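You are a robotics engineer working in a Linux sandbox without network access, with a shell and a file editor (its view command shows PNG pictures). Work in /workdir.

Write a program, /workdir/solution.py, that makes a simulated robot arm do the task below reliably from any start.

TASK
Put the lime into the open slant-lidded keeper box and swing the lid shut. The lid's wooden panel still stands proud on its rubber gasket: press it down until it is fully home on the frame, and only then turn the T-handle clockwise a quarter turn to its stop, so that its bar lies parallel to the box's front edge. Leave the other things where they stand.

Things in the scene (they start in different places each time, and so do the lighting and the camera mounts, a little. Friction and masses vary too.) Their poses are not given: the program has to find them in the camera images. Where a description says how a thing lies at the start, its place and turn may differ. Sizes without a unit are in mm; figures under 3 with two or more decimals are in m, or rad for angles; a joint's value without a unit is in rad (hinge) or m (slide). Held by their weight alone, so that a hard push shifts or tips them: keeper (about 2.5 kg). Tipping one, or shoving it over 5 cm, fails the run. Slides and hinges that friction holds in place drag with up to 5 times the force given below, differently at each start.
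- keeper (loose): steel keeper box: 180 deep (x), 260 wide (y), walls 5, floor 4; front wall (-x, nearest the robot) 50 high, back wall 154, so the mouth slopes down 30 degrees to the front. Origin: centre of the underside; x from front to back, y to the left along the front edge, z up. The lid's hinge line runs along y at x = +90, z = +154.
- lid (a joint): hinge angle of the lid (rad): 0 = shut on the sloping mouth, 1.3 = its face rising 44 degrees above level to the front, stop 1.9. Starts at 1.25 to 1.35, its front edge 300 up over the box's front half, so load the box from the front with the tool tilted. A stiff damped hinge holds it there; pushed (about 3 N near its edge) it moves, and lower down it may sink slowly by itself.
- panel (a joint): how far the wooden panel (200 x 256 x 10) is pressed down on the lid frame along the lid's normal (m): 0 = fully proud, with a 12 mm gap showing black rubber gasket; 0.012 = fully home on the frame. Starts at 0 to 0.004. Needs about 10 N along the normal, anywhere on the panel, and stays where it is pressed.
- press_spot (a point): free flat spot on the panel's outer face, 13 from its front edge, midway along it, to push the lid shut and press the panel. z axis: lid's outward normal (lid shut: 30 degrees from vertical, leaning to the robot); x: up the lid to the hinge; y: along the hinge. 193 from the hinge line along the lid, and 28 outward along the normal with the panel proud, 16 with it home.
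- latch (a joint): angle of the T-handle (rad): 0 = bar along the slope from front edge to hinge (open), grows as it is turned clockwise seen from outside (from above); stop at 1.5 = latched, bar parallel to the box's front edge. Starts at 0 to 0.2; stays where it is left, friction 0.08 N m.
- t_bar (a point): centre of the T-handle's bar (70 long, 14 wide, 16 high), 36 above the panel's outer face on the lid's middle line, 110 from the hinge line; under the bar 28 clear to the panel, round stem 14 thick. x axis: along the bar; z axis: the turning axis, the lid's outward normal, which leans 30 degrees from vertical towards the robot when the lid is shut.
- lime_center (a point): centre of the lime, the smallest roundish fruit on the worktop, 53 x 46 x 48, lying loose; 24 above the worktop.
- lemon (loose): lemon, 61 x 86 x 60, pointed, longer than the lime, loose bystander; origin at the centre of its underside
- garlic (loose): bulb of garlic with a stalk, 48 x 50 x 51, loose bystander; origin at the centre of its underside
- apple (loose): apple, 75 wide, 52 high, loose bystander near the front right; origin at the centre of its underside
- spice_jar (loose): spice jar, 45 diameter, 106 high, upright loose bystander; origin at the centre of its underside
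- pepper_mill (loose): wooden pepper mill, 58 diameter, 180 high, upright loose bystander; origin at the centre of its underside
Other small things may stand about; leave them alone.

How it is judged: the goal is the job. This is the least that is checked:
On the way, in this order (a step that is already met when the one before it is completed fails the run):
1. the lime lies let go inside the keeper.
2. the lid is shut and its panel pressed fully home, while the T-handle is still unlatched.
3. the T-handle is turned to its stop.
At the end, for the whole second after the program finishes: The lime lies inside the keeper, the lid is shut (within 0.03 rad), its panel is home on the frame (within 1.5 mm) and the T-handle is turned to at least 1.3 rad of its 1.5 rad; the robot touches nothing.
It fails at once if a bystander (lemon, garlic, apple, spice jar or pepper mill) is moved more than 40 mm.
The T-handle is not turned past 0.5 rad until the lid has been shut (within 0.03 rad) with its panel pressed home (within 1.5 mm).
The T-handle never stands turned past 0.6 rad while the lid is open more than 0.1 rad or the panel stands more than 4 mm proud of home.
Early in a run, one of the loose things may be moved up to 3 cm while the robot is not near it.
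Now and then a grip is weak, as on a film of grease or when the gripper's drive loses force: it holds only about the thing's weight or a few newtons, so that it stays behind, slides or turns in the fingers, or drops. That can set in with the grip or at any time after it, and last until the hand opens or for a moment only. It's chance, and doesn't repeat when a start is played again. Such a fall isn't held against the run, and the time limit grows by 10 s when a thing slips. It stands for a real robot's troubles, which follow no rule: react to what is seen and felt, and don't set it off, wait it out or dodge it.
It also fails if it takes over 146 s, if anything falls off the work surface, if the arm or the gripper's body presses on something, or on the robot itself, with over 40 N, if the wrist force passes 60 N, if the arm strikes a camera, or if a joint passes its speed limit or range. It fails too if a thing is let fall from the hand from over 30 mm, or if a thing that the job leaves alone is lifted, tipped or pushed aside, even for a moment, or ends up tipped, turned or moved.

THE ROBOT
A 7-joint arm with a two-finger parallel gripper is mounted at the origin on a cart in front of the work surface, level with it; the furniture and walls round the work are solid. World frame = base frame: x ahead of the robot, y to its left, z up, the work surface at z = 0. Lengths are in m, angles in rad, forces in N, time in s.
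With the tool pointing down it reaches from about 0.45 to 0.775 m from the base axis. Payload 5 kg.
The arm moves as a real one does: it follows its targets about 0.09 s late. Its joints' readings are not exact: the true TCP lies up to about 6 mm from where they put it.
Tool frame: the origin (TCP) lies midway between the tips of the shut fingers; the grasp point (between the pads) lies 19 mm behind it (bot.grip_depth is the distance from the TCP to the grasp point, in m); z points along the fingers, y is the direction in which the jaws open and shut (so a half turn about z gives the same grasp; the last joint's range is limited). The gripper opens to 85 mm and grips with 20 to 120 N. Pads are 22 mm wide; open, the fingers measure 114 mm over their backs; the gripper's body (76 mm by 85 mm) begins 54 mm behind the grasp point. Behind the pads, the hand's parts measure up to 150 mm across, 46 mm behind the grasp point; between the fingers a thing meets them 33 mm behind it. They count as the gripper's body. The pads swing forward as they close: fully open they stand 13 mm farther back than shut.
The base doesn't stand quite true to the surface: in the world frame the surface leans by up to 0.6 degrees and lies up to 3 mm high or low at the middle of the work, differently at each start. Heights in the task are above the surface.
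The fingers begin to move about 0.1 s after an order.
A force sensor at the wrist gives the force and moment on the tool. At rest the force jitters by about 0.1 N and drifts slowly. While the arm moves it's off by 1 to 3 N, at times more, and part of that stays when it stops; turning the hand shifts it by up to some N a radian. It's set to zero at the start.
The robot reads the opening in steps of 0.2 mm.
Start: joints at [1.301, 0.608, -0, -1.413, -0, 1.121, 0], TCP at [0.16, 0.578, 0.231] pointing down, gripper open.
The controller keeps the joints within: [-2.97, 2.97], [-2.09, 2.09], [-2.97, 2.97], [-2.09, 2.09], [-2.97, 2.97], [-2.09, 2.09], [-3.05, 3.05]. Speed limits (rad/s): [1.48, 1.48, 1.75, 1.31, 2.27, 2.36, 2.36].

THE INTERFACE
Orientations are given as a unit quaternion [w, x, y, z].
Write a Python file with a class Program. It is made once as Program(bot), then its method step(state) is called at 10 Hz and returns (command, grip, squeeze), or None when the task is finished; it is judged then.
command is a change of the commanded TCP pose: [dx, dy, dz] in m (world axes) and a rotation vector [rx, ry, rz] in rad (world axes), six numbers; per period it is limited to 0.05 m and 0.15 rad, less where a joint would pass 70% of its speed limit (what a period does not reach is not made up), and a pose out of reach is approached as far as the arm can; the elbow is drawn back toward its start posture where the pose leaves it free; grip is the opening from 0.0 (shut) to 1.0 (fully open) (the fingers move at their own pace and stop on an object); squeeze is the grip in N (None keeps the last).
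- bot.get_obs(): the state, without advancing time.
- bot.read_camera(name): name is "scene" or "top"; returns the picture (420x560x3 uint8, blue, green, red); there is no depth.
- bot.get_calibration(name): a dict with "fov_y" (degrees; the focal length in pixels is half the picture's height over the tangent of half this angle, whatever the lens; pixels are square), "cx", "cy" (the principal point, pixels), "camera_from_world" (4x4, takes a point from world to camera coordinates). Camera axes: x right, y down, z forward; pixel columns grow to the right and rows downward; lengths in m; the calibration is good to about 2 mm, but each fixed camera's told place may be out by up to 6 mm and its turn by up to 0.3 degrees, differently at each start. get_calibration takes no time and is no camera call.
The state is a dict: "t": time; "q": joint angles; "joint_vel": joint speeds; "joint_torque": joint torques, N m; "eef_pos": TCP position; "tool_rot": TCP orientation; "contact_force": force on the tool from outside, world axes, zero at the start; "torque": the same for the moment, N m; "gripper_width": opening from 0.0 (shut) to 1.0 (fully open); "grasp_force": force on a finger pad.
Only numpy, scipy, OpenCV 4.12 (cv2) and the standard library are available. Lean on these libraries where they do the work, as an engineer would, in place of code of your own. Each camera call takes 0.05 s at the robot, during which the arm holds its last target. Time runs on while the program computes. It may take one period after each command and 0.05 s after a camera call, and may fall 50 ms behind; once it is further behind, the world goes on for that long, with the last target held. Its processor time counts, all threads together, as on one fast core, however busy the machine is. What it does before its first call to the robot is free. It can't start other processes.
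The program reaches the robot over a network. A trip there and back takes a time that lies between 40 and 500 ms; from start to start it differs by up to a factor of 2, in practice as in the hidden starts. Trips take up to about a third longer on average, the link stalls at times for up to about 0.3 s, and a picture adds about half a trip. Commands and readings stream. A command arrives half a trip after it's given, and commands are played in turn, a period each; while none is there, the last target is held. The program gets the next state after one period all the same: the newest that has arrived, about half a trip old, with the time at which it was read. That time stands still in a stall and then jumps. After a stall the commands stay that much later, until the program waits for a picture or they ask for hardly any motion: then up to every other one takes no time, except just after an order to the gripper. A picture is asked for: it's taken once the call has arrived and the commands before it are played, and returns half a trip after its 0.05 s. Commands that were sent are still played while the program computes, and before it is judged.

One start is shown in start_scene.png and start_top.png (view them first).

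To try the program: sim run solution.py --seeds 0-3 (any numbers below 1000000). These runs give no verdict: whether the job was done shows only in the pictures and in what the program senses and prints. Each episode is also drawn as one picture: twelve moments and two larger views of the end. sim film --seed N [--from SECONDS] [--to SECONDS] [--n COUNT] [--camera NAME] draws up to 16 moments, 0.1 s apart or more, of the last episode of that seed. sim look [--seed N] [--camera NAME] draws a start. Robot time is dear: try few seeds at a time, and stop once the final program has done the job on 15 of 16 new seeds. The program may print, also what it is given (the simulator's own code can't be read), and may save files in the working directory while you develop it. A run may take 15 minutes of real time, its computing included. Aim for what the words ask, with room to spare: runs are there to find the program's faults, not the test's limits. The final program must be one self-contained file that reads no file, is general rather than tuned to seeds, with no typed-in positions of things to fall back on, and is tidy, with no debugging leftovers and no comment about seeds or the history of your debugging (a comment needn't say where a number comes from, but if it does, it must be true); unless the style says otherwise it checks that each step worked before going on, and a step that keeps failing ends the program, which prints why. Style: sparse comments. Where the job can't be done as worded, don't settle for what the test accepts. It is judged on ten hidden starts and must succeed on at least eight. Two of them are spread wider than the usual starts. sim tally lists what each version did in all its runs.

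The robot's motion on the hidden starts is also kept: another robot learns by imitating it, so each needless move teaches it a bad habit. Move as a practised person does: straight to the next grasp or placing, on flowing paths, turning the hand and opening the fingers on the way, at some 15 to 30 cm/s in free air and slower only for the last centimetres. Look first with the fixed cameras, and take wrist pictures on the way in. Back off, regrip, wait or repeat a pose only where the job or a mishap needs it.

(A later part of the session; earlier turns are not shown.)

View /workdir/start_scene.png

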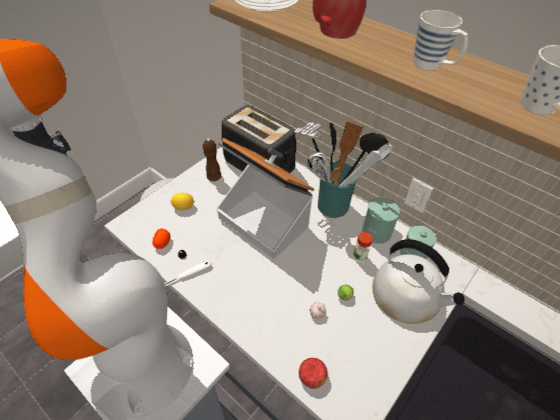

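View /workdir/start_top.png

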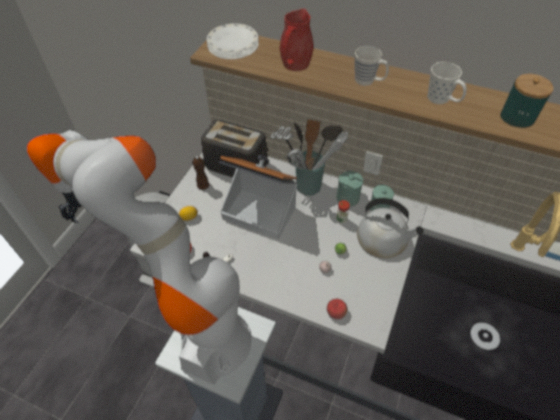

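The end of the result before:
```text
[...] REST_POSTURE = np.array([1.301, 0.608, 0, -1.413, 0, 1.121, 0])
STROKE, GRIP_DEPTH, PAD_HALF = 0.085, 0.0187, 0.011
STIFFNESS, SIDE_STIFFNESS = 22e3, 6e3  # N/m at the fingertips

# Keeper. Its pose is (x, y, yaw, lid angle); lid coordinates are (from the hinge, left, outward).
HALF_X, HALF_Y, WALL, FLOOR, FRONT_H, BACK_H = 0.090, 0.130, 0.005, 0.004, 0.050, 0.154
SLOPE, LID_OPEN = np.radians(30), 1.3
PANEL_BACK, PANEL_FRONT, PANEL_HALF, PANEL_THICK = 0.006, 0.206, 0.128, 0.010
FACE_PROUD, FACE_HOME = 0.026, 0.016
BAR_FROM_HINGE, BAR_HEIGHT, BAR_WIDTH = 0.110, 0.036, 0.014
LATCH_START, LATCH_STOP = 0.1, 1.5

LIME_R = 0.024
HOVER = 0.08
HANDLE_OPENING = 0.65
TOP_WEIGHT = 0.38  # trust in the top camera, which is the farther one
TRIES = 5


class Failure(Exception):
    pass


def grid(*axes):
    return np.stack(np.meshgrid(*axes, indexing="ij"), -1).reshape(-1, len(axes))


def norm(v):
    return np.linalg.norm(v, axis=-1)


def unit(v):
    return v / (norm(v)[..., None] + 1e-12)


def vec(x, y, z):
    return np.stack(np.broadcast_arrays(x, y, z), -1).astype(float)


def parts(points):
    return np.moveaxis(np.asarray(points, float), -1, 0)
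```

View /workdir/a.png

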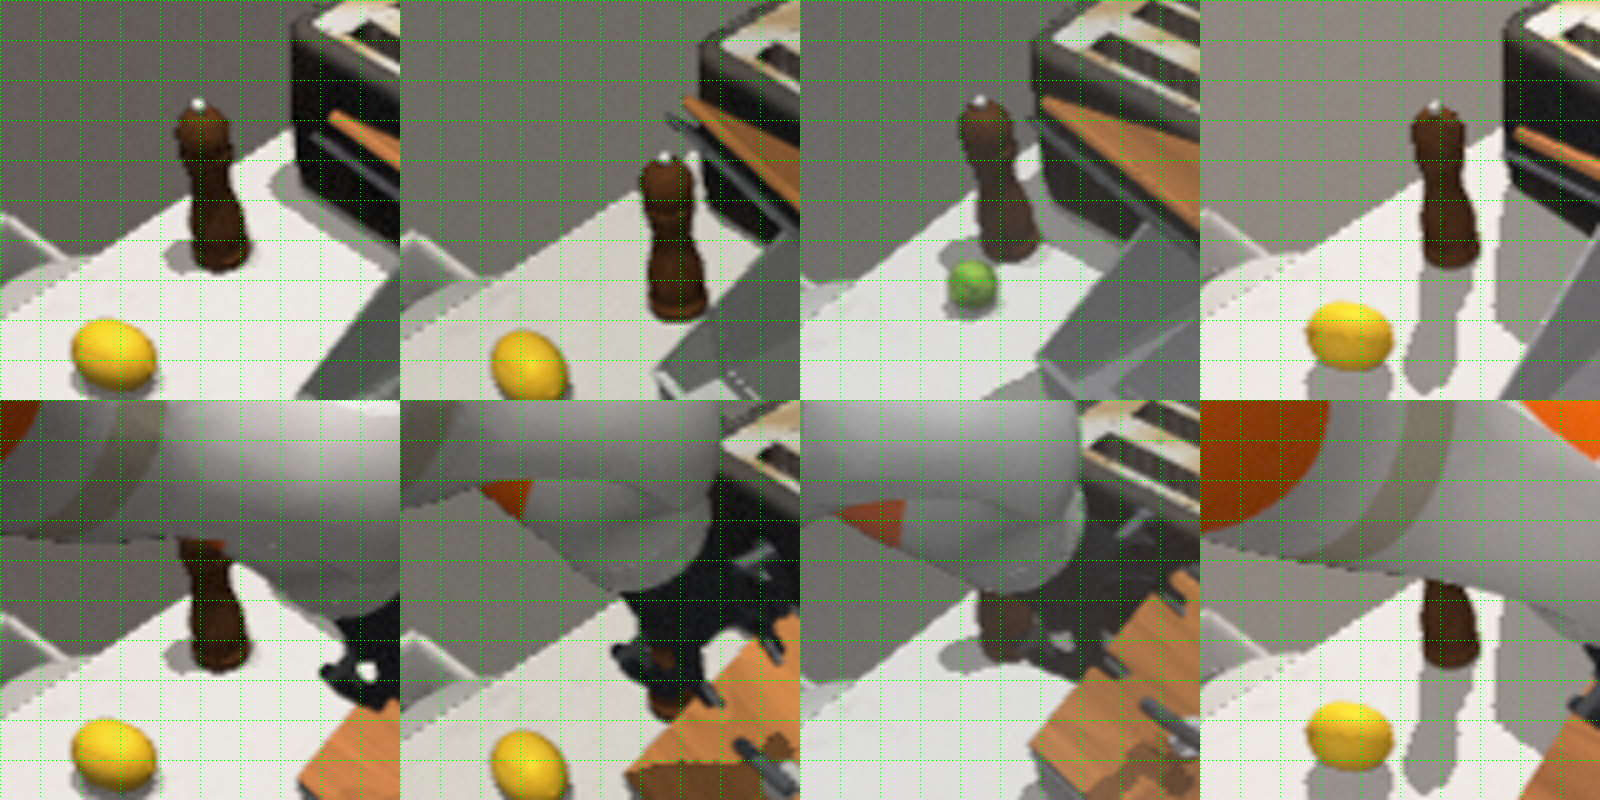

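```bash
cd /workdir; md5sum solution.py; sim run solution.py --seeds 1000-1007 | tee f1.txt | grep -v -e printed: -e drawn
```

```text
3ec3098af8583e6095ac2a8851c625ad  solution.py
seed 1000: ran (32.96 s, 0.53 s of it while the program computed)
  peaks (forces smoothed over 0.04 s; joint_speed as a share of its limit): {'wrist_N': 34.09, 'joint_speed': 0.55}
    Done: lime inside, lid shut, panel home, T-handle turned.
seed 1001: ran (32.97 s, 0.69 s of it while the program computed)
  peaks (forces smoothed over 0.04 s; joint_speed as a share of its limit): {'wrist_N': 33.59, 'joint_speed': 0.56}
    Done: lime inside, lid shut, panel home, T-handle turned.
seed 1002: ran (36.93 s, 0.54 s of it while the program computed)
  peaks (forces smoothed over 0.04 s; joint_speed as a share of its limit): {'wrist_N': 38.75, 'joint_speed': 0.56}
    Done: lime inside, lid shut, panel home, T-handle turned.
seed 1003: ran (37.77 s, 0.58 s of it while the program computed)
  peaks (forces smoothed over 0.04 s; joint_speed as a share of its limit): {'wrist_N': 35.0, 'joint_speed': 0.55}
    Done: lime inside, lid shut, panel home, T-handle turned.
seed 1004: ran (36.44 s, 0.53 s of it while the program computed)
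  peaks (forces smoothed over 0.04 s; joint_speed as a share of its limit): {'wrist_N': 38.6, 'joint_speed': 0.56}
    Done: lime inside, lid shut, panel home, T-handle turned.
seed 1005: ran (32.97 s, 0.55 s of it while the program computed)
  peaks (forces smoothed over 0.04 s; joint_speed as a share of its limit): {'wrist_N': 37.52, 'joint_speed': 0.57}
    Done: lime inside, lid shut, panel home, T-handle turned.
seed 1006: ran (40.45 s, 0.59 s of it while the program computed)
  peaks (forces smoothed over 0.04 s; joint_speed as a share of its limit): {'wrist_N': 41.28, 'joint_speed': 0.57}
    Done: lime inside, lid shut, panel home, T-handle turned.
seed 1007: ran (35.43 s, 0.66 s of it while the program computed)
  peaks (forces smoothed over 0.04 s; joint_speed as a share of its limit): {'wrist_N': 32.55, 'joint_speed': 0.54}
    Done: lime inside, lid shut, panel home, T-handle turned.
8 run
```

```bash
cd /workdir; sim run solution.py --seeds 1008-1015 | tee f2.txt | grep -v -e printed: -e drawn; python3 - <<'E'
import re,cv2,numpy as np
t=open('f1.txt').read()+open('f2.txt').read(); P=re.findall(r'seed (\d+) drawn, picture: (\S+)',t)
for h in (0,1):
    ims=[]
    for s,p in P[8*h:8*h+8]:
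        f=cv2.imread(p); a=cv2.resize(f[:225,:300],(600,450),interpolation=cv2.INTER_CUBIC)[110:450,110:460]; b=f[675:,600:][110:450,110:460]
        im=cv2.resize(np.hstack([a,b]),None,fx=1.35,fy=1.35,interpolation=cv2.INTER_CUBIC); cv2.putText(im,s,(5,25),0,.8,(0,255,255),2); ims.append(im)
    cv2.imwrite('ab'[h]+'.png',np.vstack([np.hstack(ims[i:i+2]) for i in range(0,8,2)]))
E
sim tally
```

View /workdir/a.png

View /workdir/b.png

```text
seed 1008: ran (32.14 s, 0.68 s of it while the program computed)
  peaks (forces smoothed over 0.04 s; joint_speed as a share of its limit): {'wrist_N': 40.6, 'joint_speed': 0.57}
    Done: lime inside, lid shut, panel home, T-handle turned.
seed 1009: ran (37.53 s, 0.55 s of it while the program computed)
  peaks (forces smoothed over 0.04 s; joint_speed as a share of its limit): {'wrist_N': 38.37, 'joint_speed': 0.54}
    Done: lime inside, lid shut, panel home, T-handle turned.
seed 1010: ran (35.43 s, 0.61 s of it while the program computed)
  peaks (forces smoothed over 0.04 s; joint_speed as a share of its limit): {'wrist_N': 36.55, 'joint_speed': 0.55}
    Done: lime inside, lid shut, panel home, T-handle turned.
seed 1011: ran (39.92 s, 0.59 s of it while the program computed)
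  peaks (forces smoothed over 0.04 s; joint_speed as a share of its limit): {'wrist_N': 39.33, 'joint_speed': 0.57}
    Done: lime inside, lid shut, panel home, T-handle turned.
seed 1012: ran (33.69 s, 0.53 s of it while the program computed)
  peaks (forces smoothed over 0.04 s; joint_speed as a share of its limit): {'wrist_N': 37.79, 'joint_speed': 0.57}
    Done: lime inside, lid shut, panel home, T-handle turned.
seed 1013: ran (54.71 s, 0.99 s of it while the program computed)
  peaks (forces smoothed over 0.04 s; joint_speed as a share of its limit): {'wrist_N': 34.44, 'joint_speed': 0.54}
    Done: lime inside, lid shut, panel home, T-handle turned.
seed 1014: ran (36.53 s, 0.56 s of it while the program computed)
  peaks (forces smoothed over 0.04 s; joint_speed as a share of its limit): {'wrist_N': 35.75, 'joint_speed': 0.57}
    Done: lime inside, lid shut, panel home, T-handle turned.
seed 1015: ran (34.72 s, 0.62 s of it while the program computed)
  peaks (forces smoothed over 0.04 s; joint_speed as a share of its limit): {'wrist_N': 37.53, 'joint_speed': 0.54}
    Done: lime inside, lid shut, panel home, T-handle turned.
8 run
version 1, cap.py: 2 runs, on seeds 0-1; peak wrist force 0 N, highest fall 0 mm, largest shift of a thing to be left alone 0 mm
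version 2, cap.py: 50 runs, on seeds 2-15,20-55; peak wrist force 0 N, highest fall 0 mm, largest shift of a thing to be left alone 1 mm
version 3, idle.py: 8 runs, on seeds 0-7; peak wrist force 0 N, highest fall 0 mm, largest shift of a thing to be left alone 0 mm
version 4, dev.py: 2 runs, on seeds 0-1; peak wrist force 68 N, highest fall 8 mm, largest shift of a thing to be left alone 0 mm
version 5, dev.py: 2 runs, on seeds 0-1; peak wrist force 60 N, highest fall 1 mm, largest shift of a thing to be left alone 0 mm
version 6, dev.py: 4 runs, on seeds 0-3; peak wrist force 38 N, highest fall 3 mm, largest shift of a thing to be left alone 0 mm
version 7, dev.py: 4 runs, on seeds 1-4; peak wrist force 38 N, highest fall 7 mm, largest shift of a thing to be left alone 0 mm
version 8, dev.py: 5 runs, on seeds 4-8; peak wrist force 38 N, highest fall 2 mm, largest shift of a thing to be left alone 0 mm
version 9, dev.py: 3 runs, on seeds 9-11; peak wrist force 54 N, highest fall 8 mm, largest shift of a thing to be left alone 0 mm
version 10, dev.py: 8 runs, on seeds 12-19; peak wrist force 40 N, highest fall 2 mm, largest shift of a thing to be left alone 0 mm
version 11, dev.py: 6 runs, on seeds 28-30,32,40,45; peak wrist force 41 N, highest fall 5 mm, largest shift of a thing to be left alone 0 mm
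version 12, solution.py as it stands: 16 runs, on seeds 1000-1015; peak wrist force 41 N, highest fall 5 mm, largest shift of a thing to be left alone 1 mm
```

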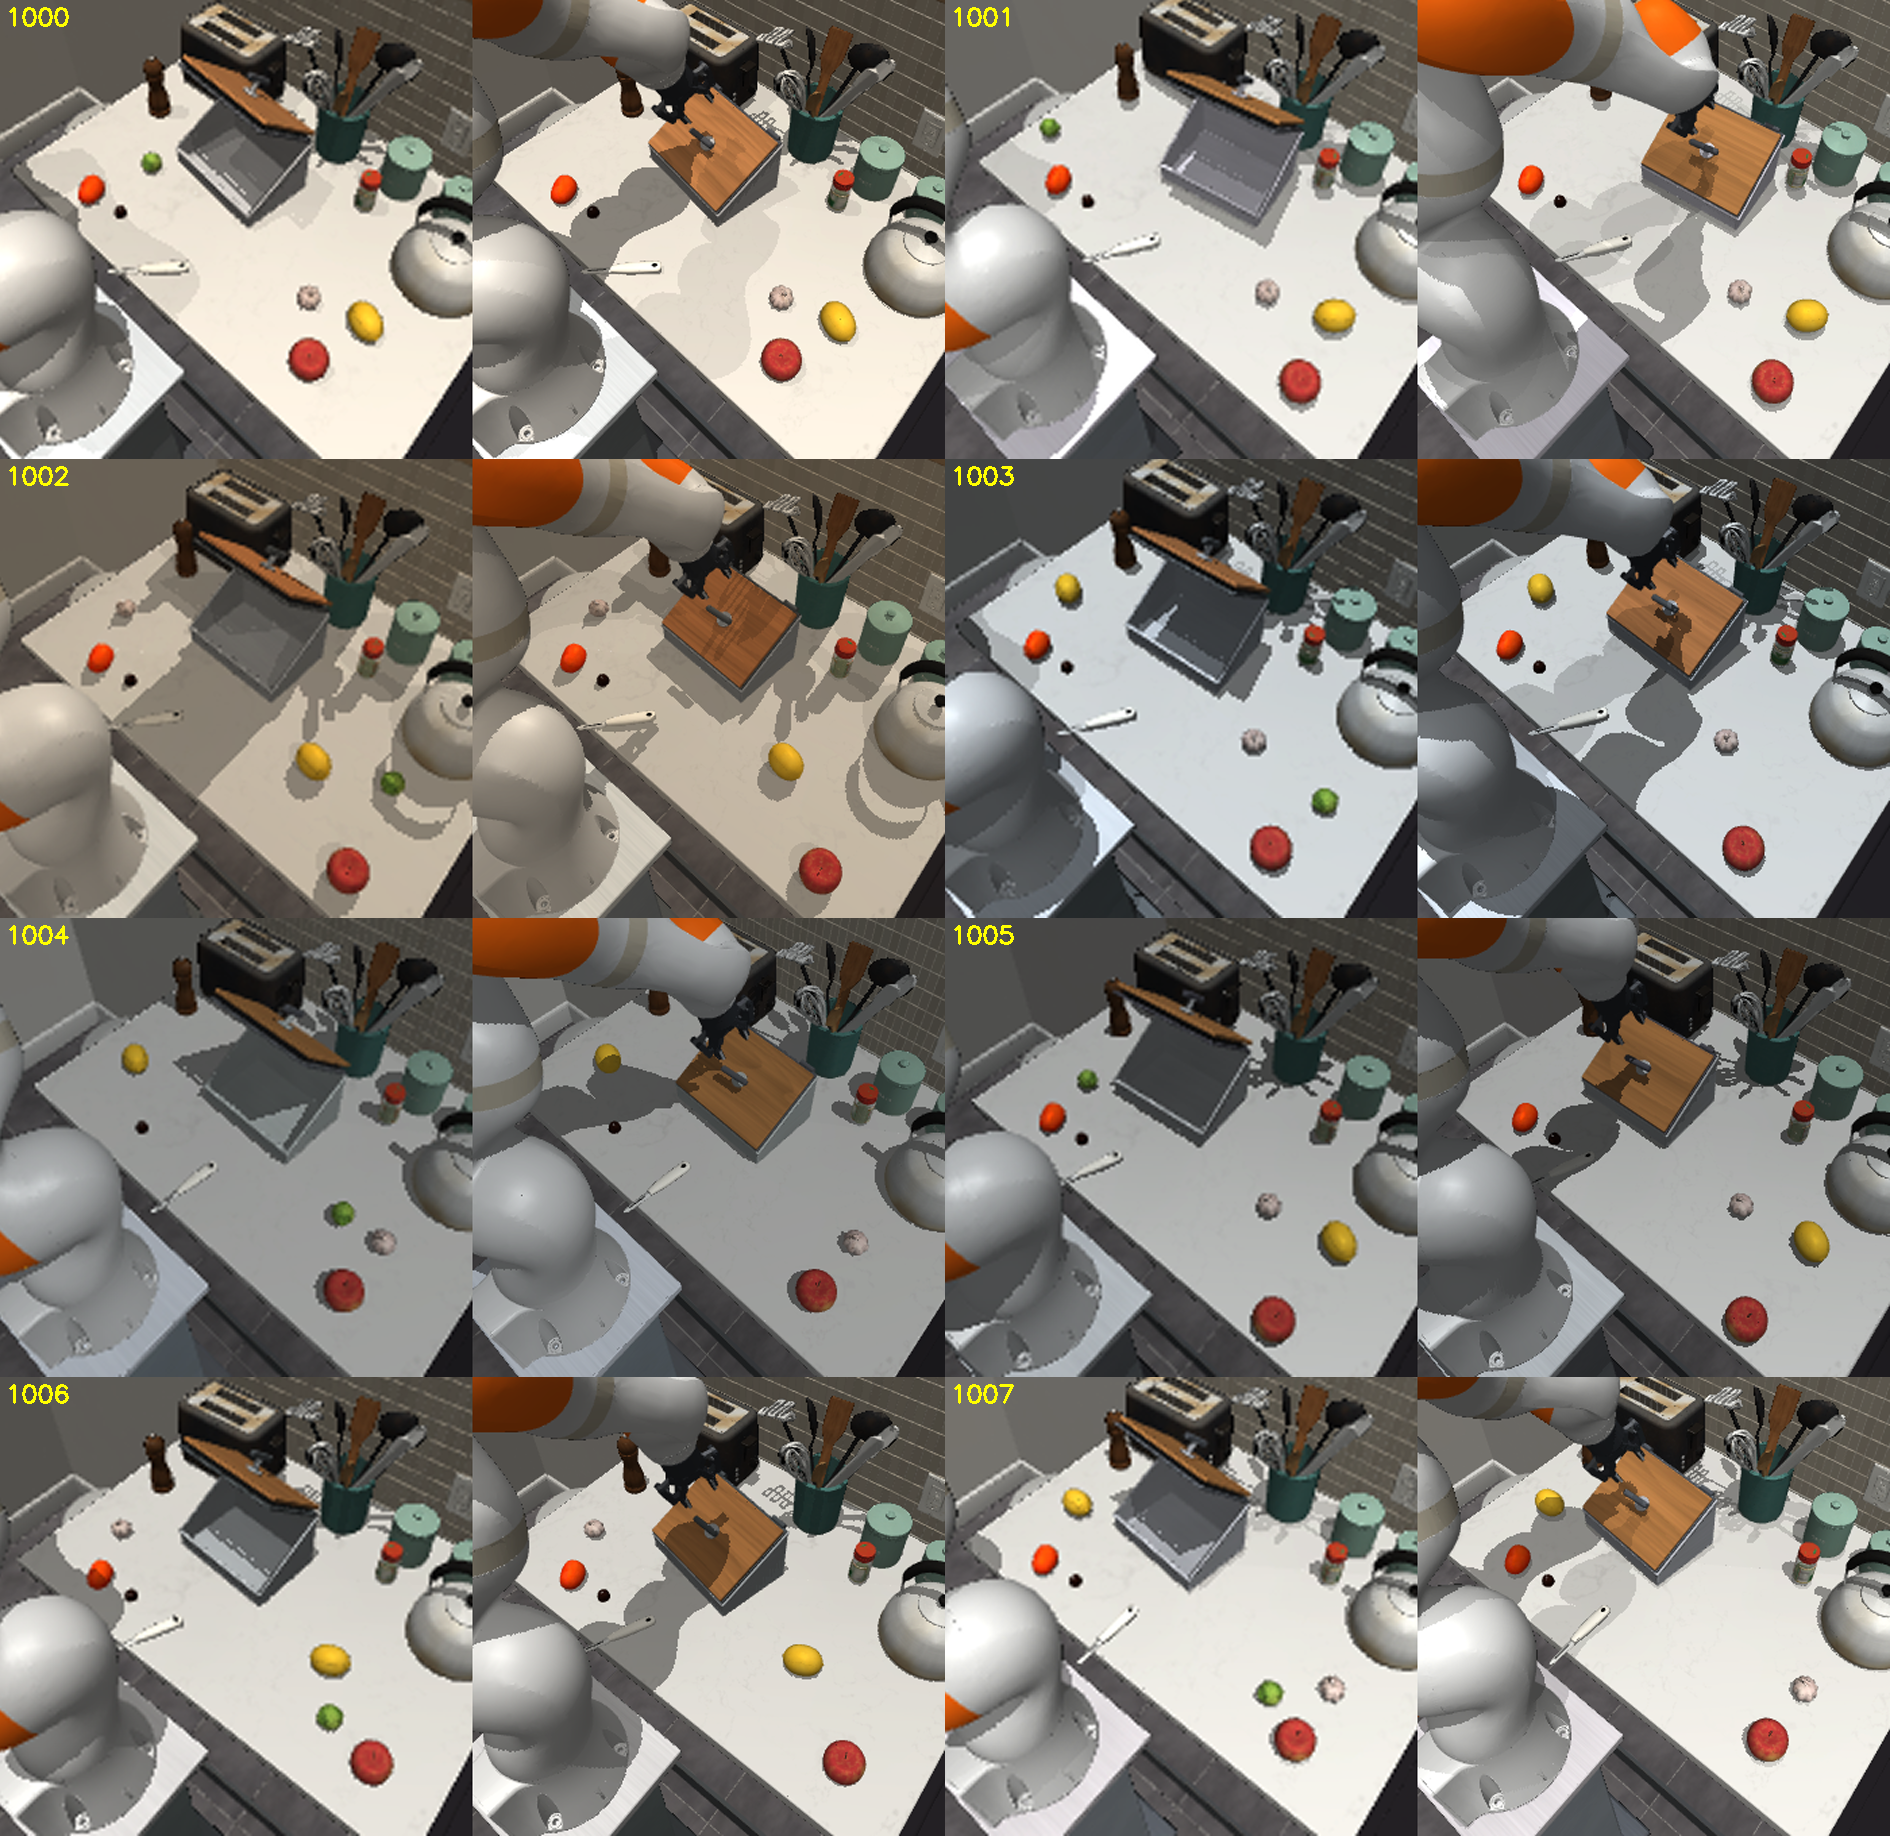

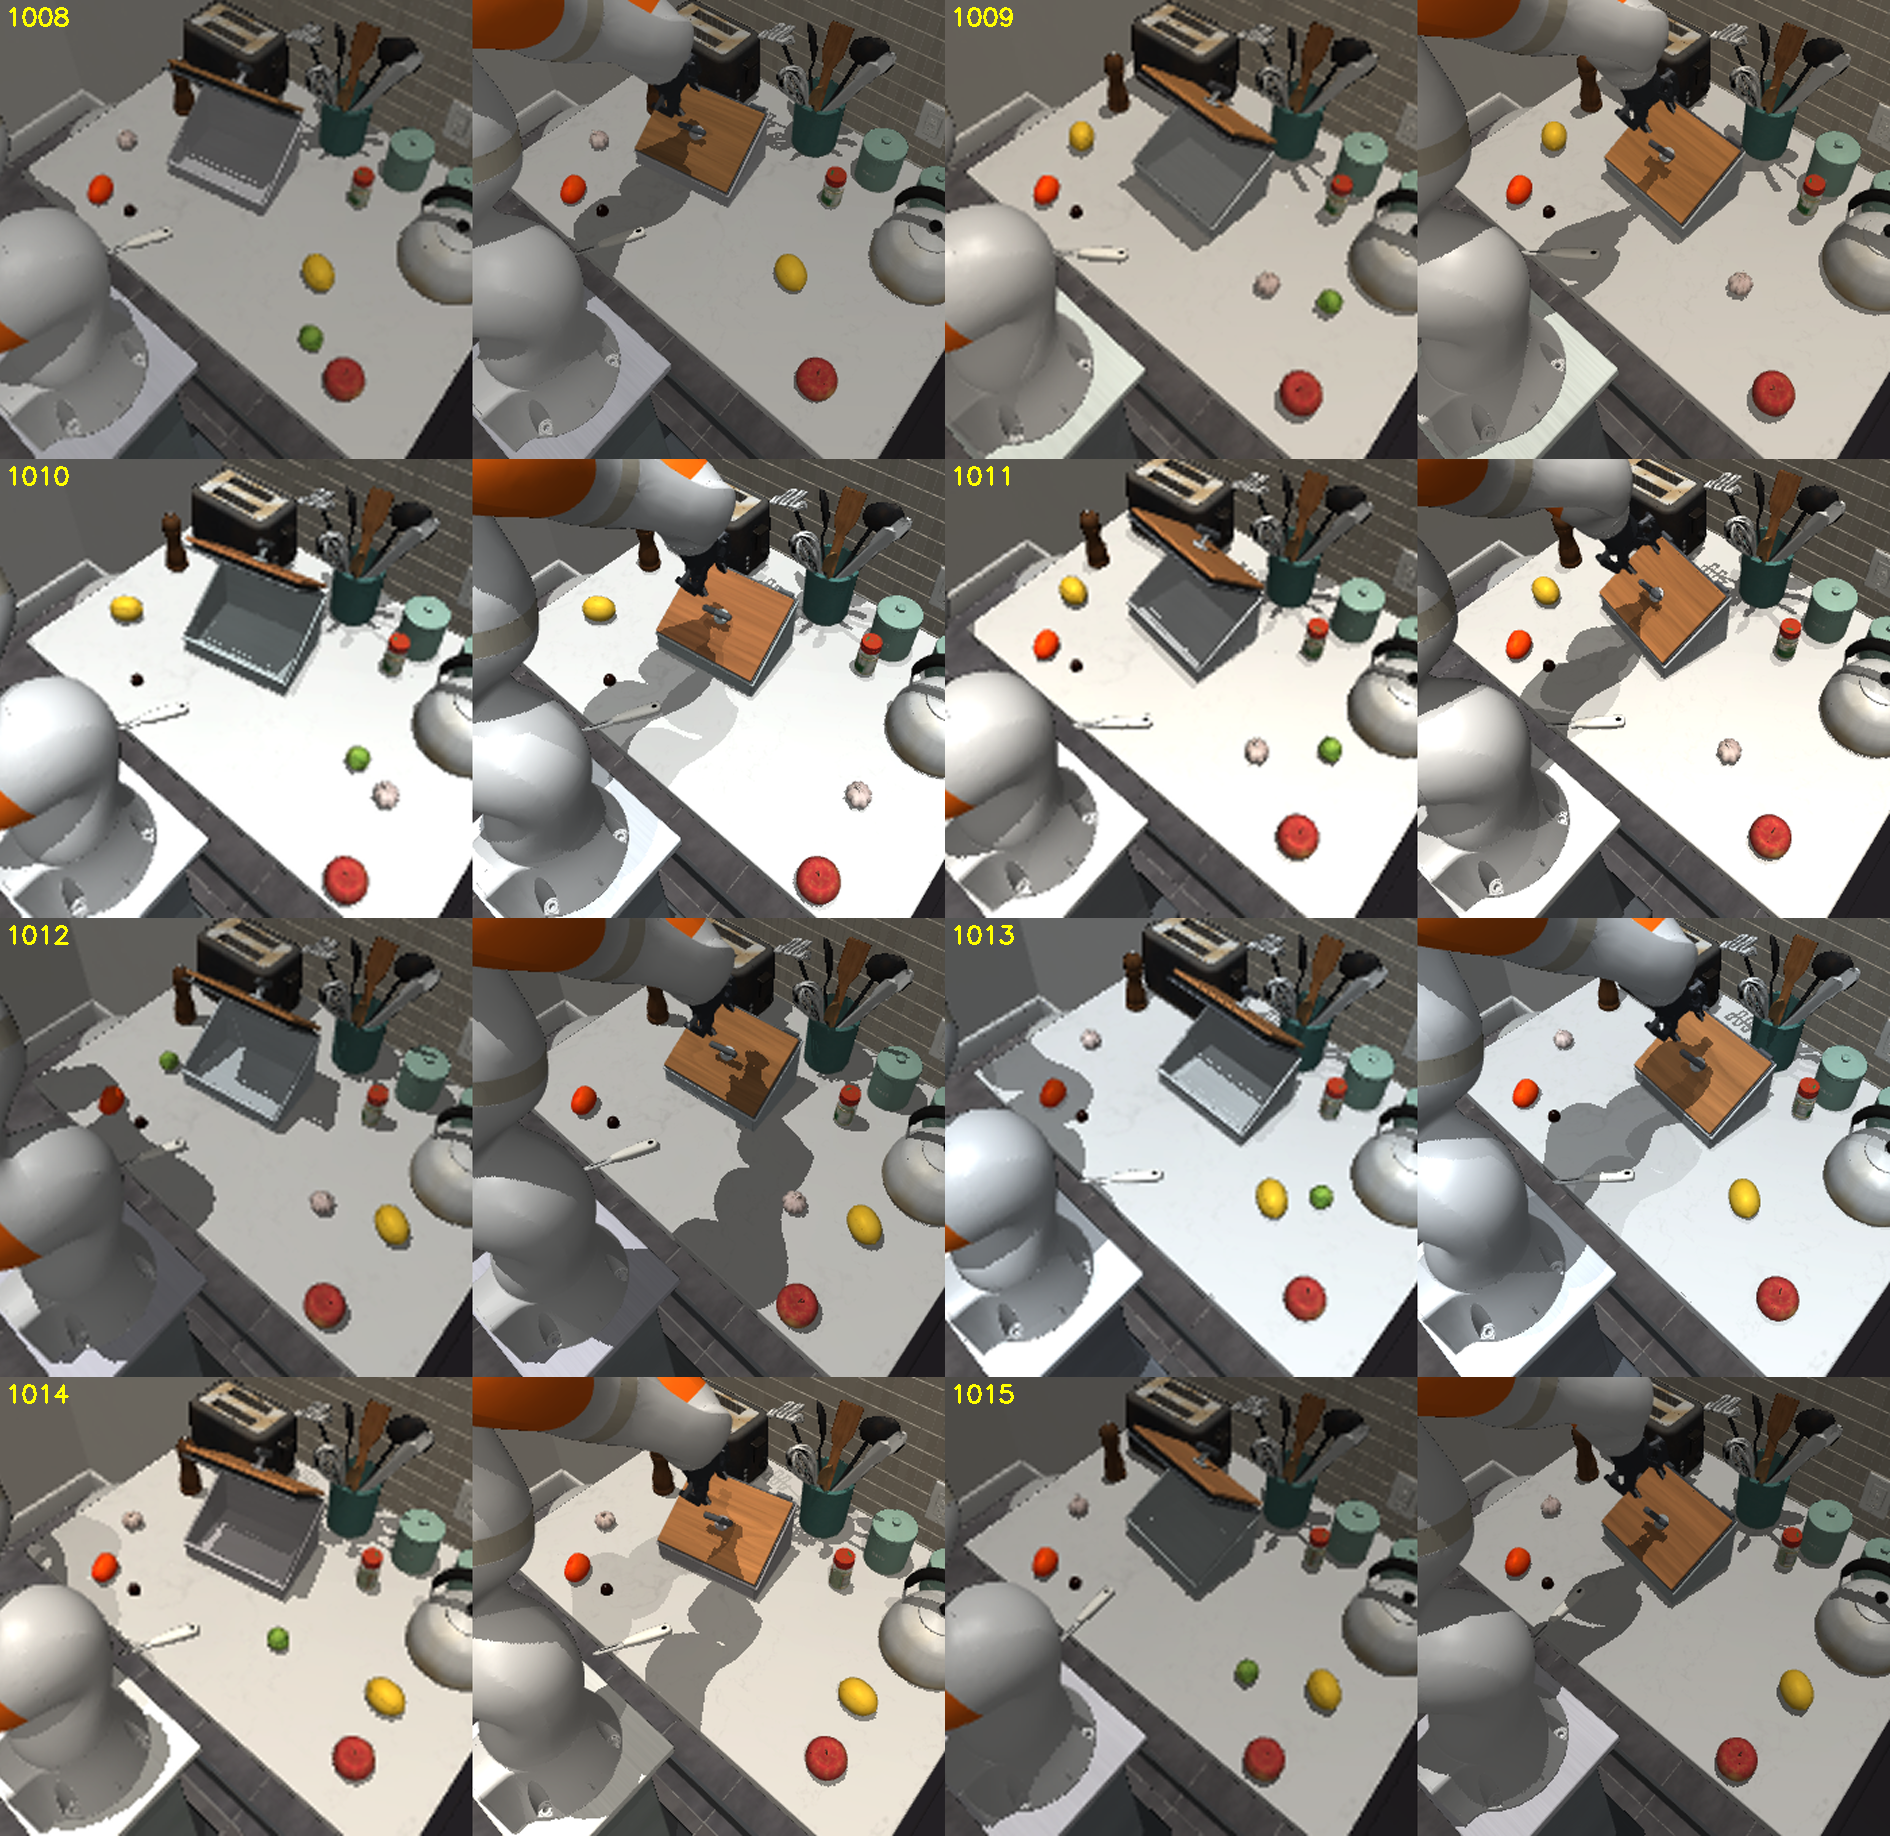

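```bash
cd /workdir; p=$(sim film --seed 1013 --from 5 --to 35 --n 16 | grep -o '/workdir/\S*png'); cp $p a.png; md5sum solution.py; grep -n -i -e seed -e 'open(' -e 'print(' solution.py
```

View /workdir/a.png

```text
3ec3098af8583e6095ac2a8851c625ad  solution.py
522:            print(f"Stopped: {failure}.")
524:            print("Done: lime inside, lid shut, panel home, T-handle turned.")
734:        print("No firm hold on the lime.")
762:                print("The lime slipped from the hand.")
835:            print("The lid is not down yet.")
895:            print("The T-handle is not at its stop yet.")
```

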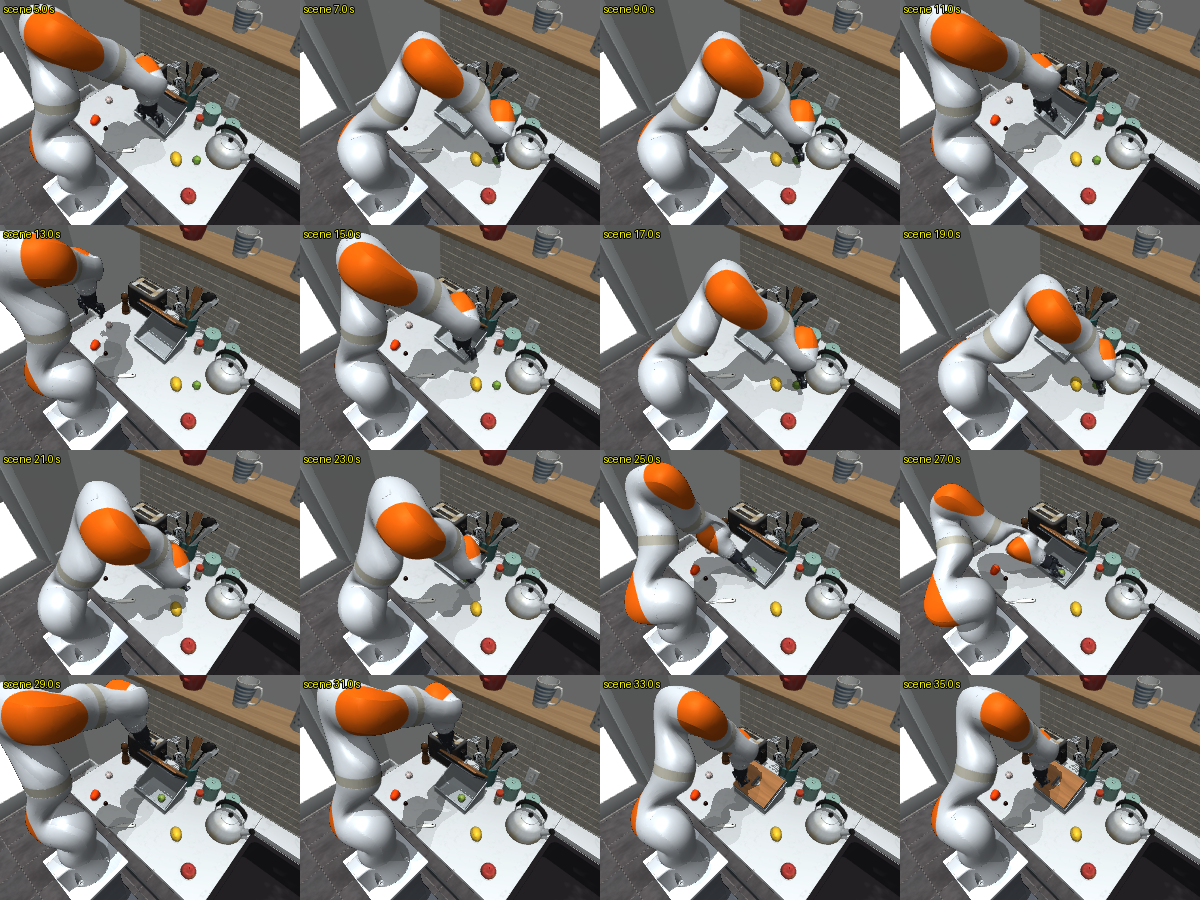

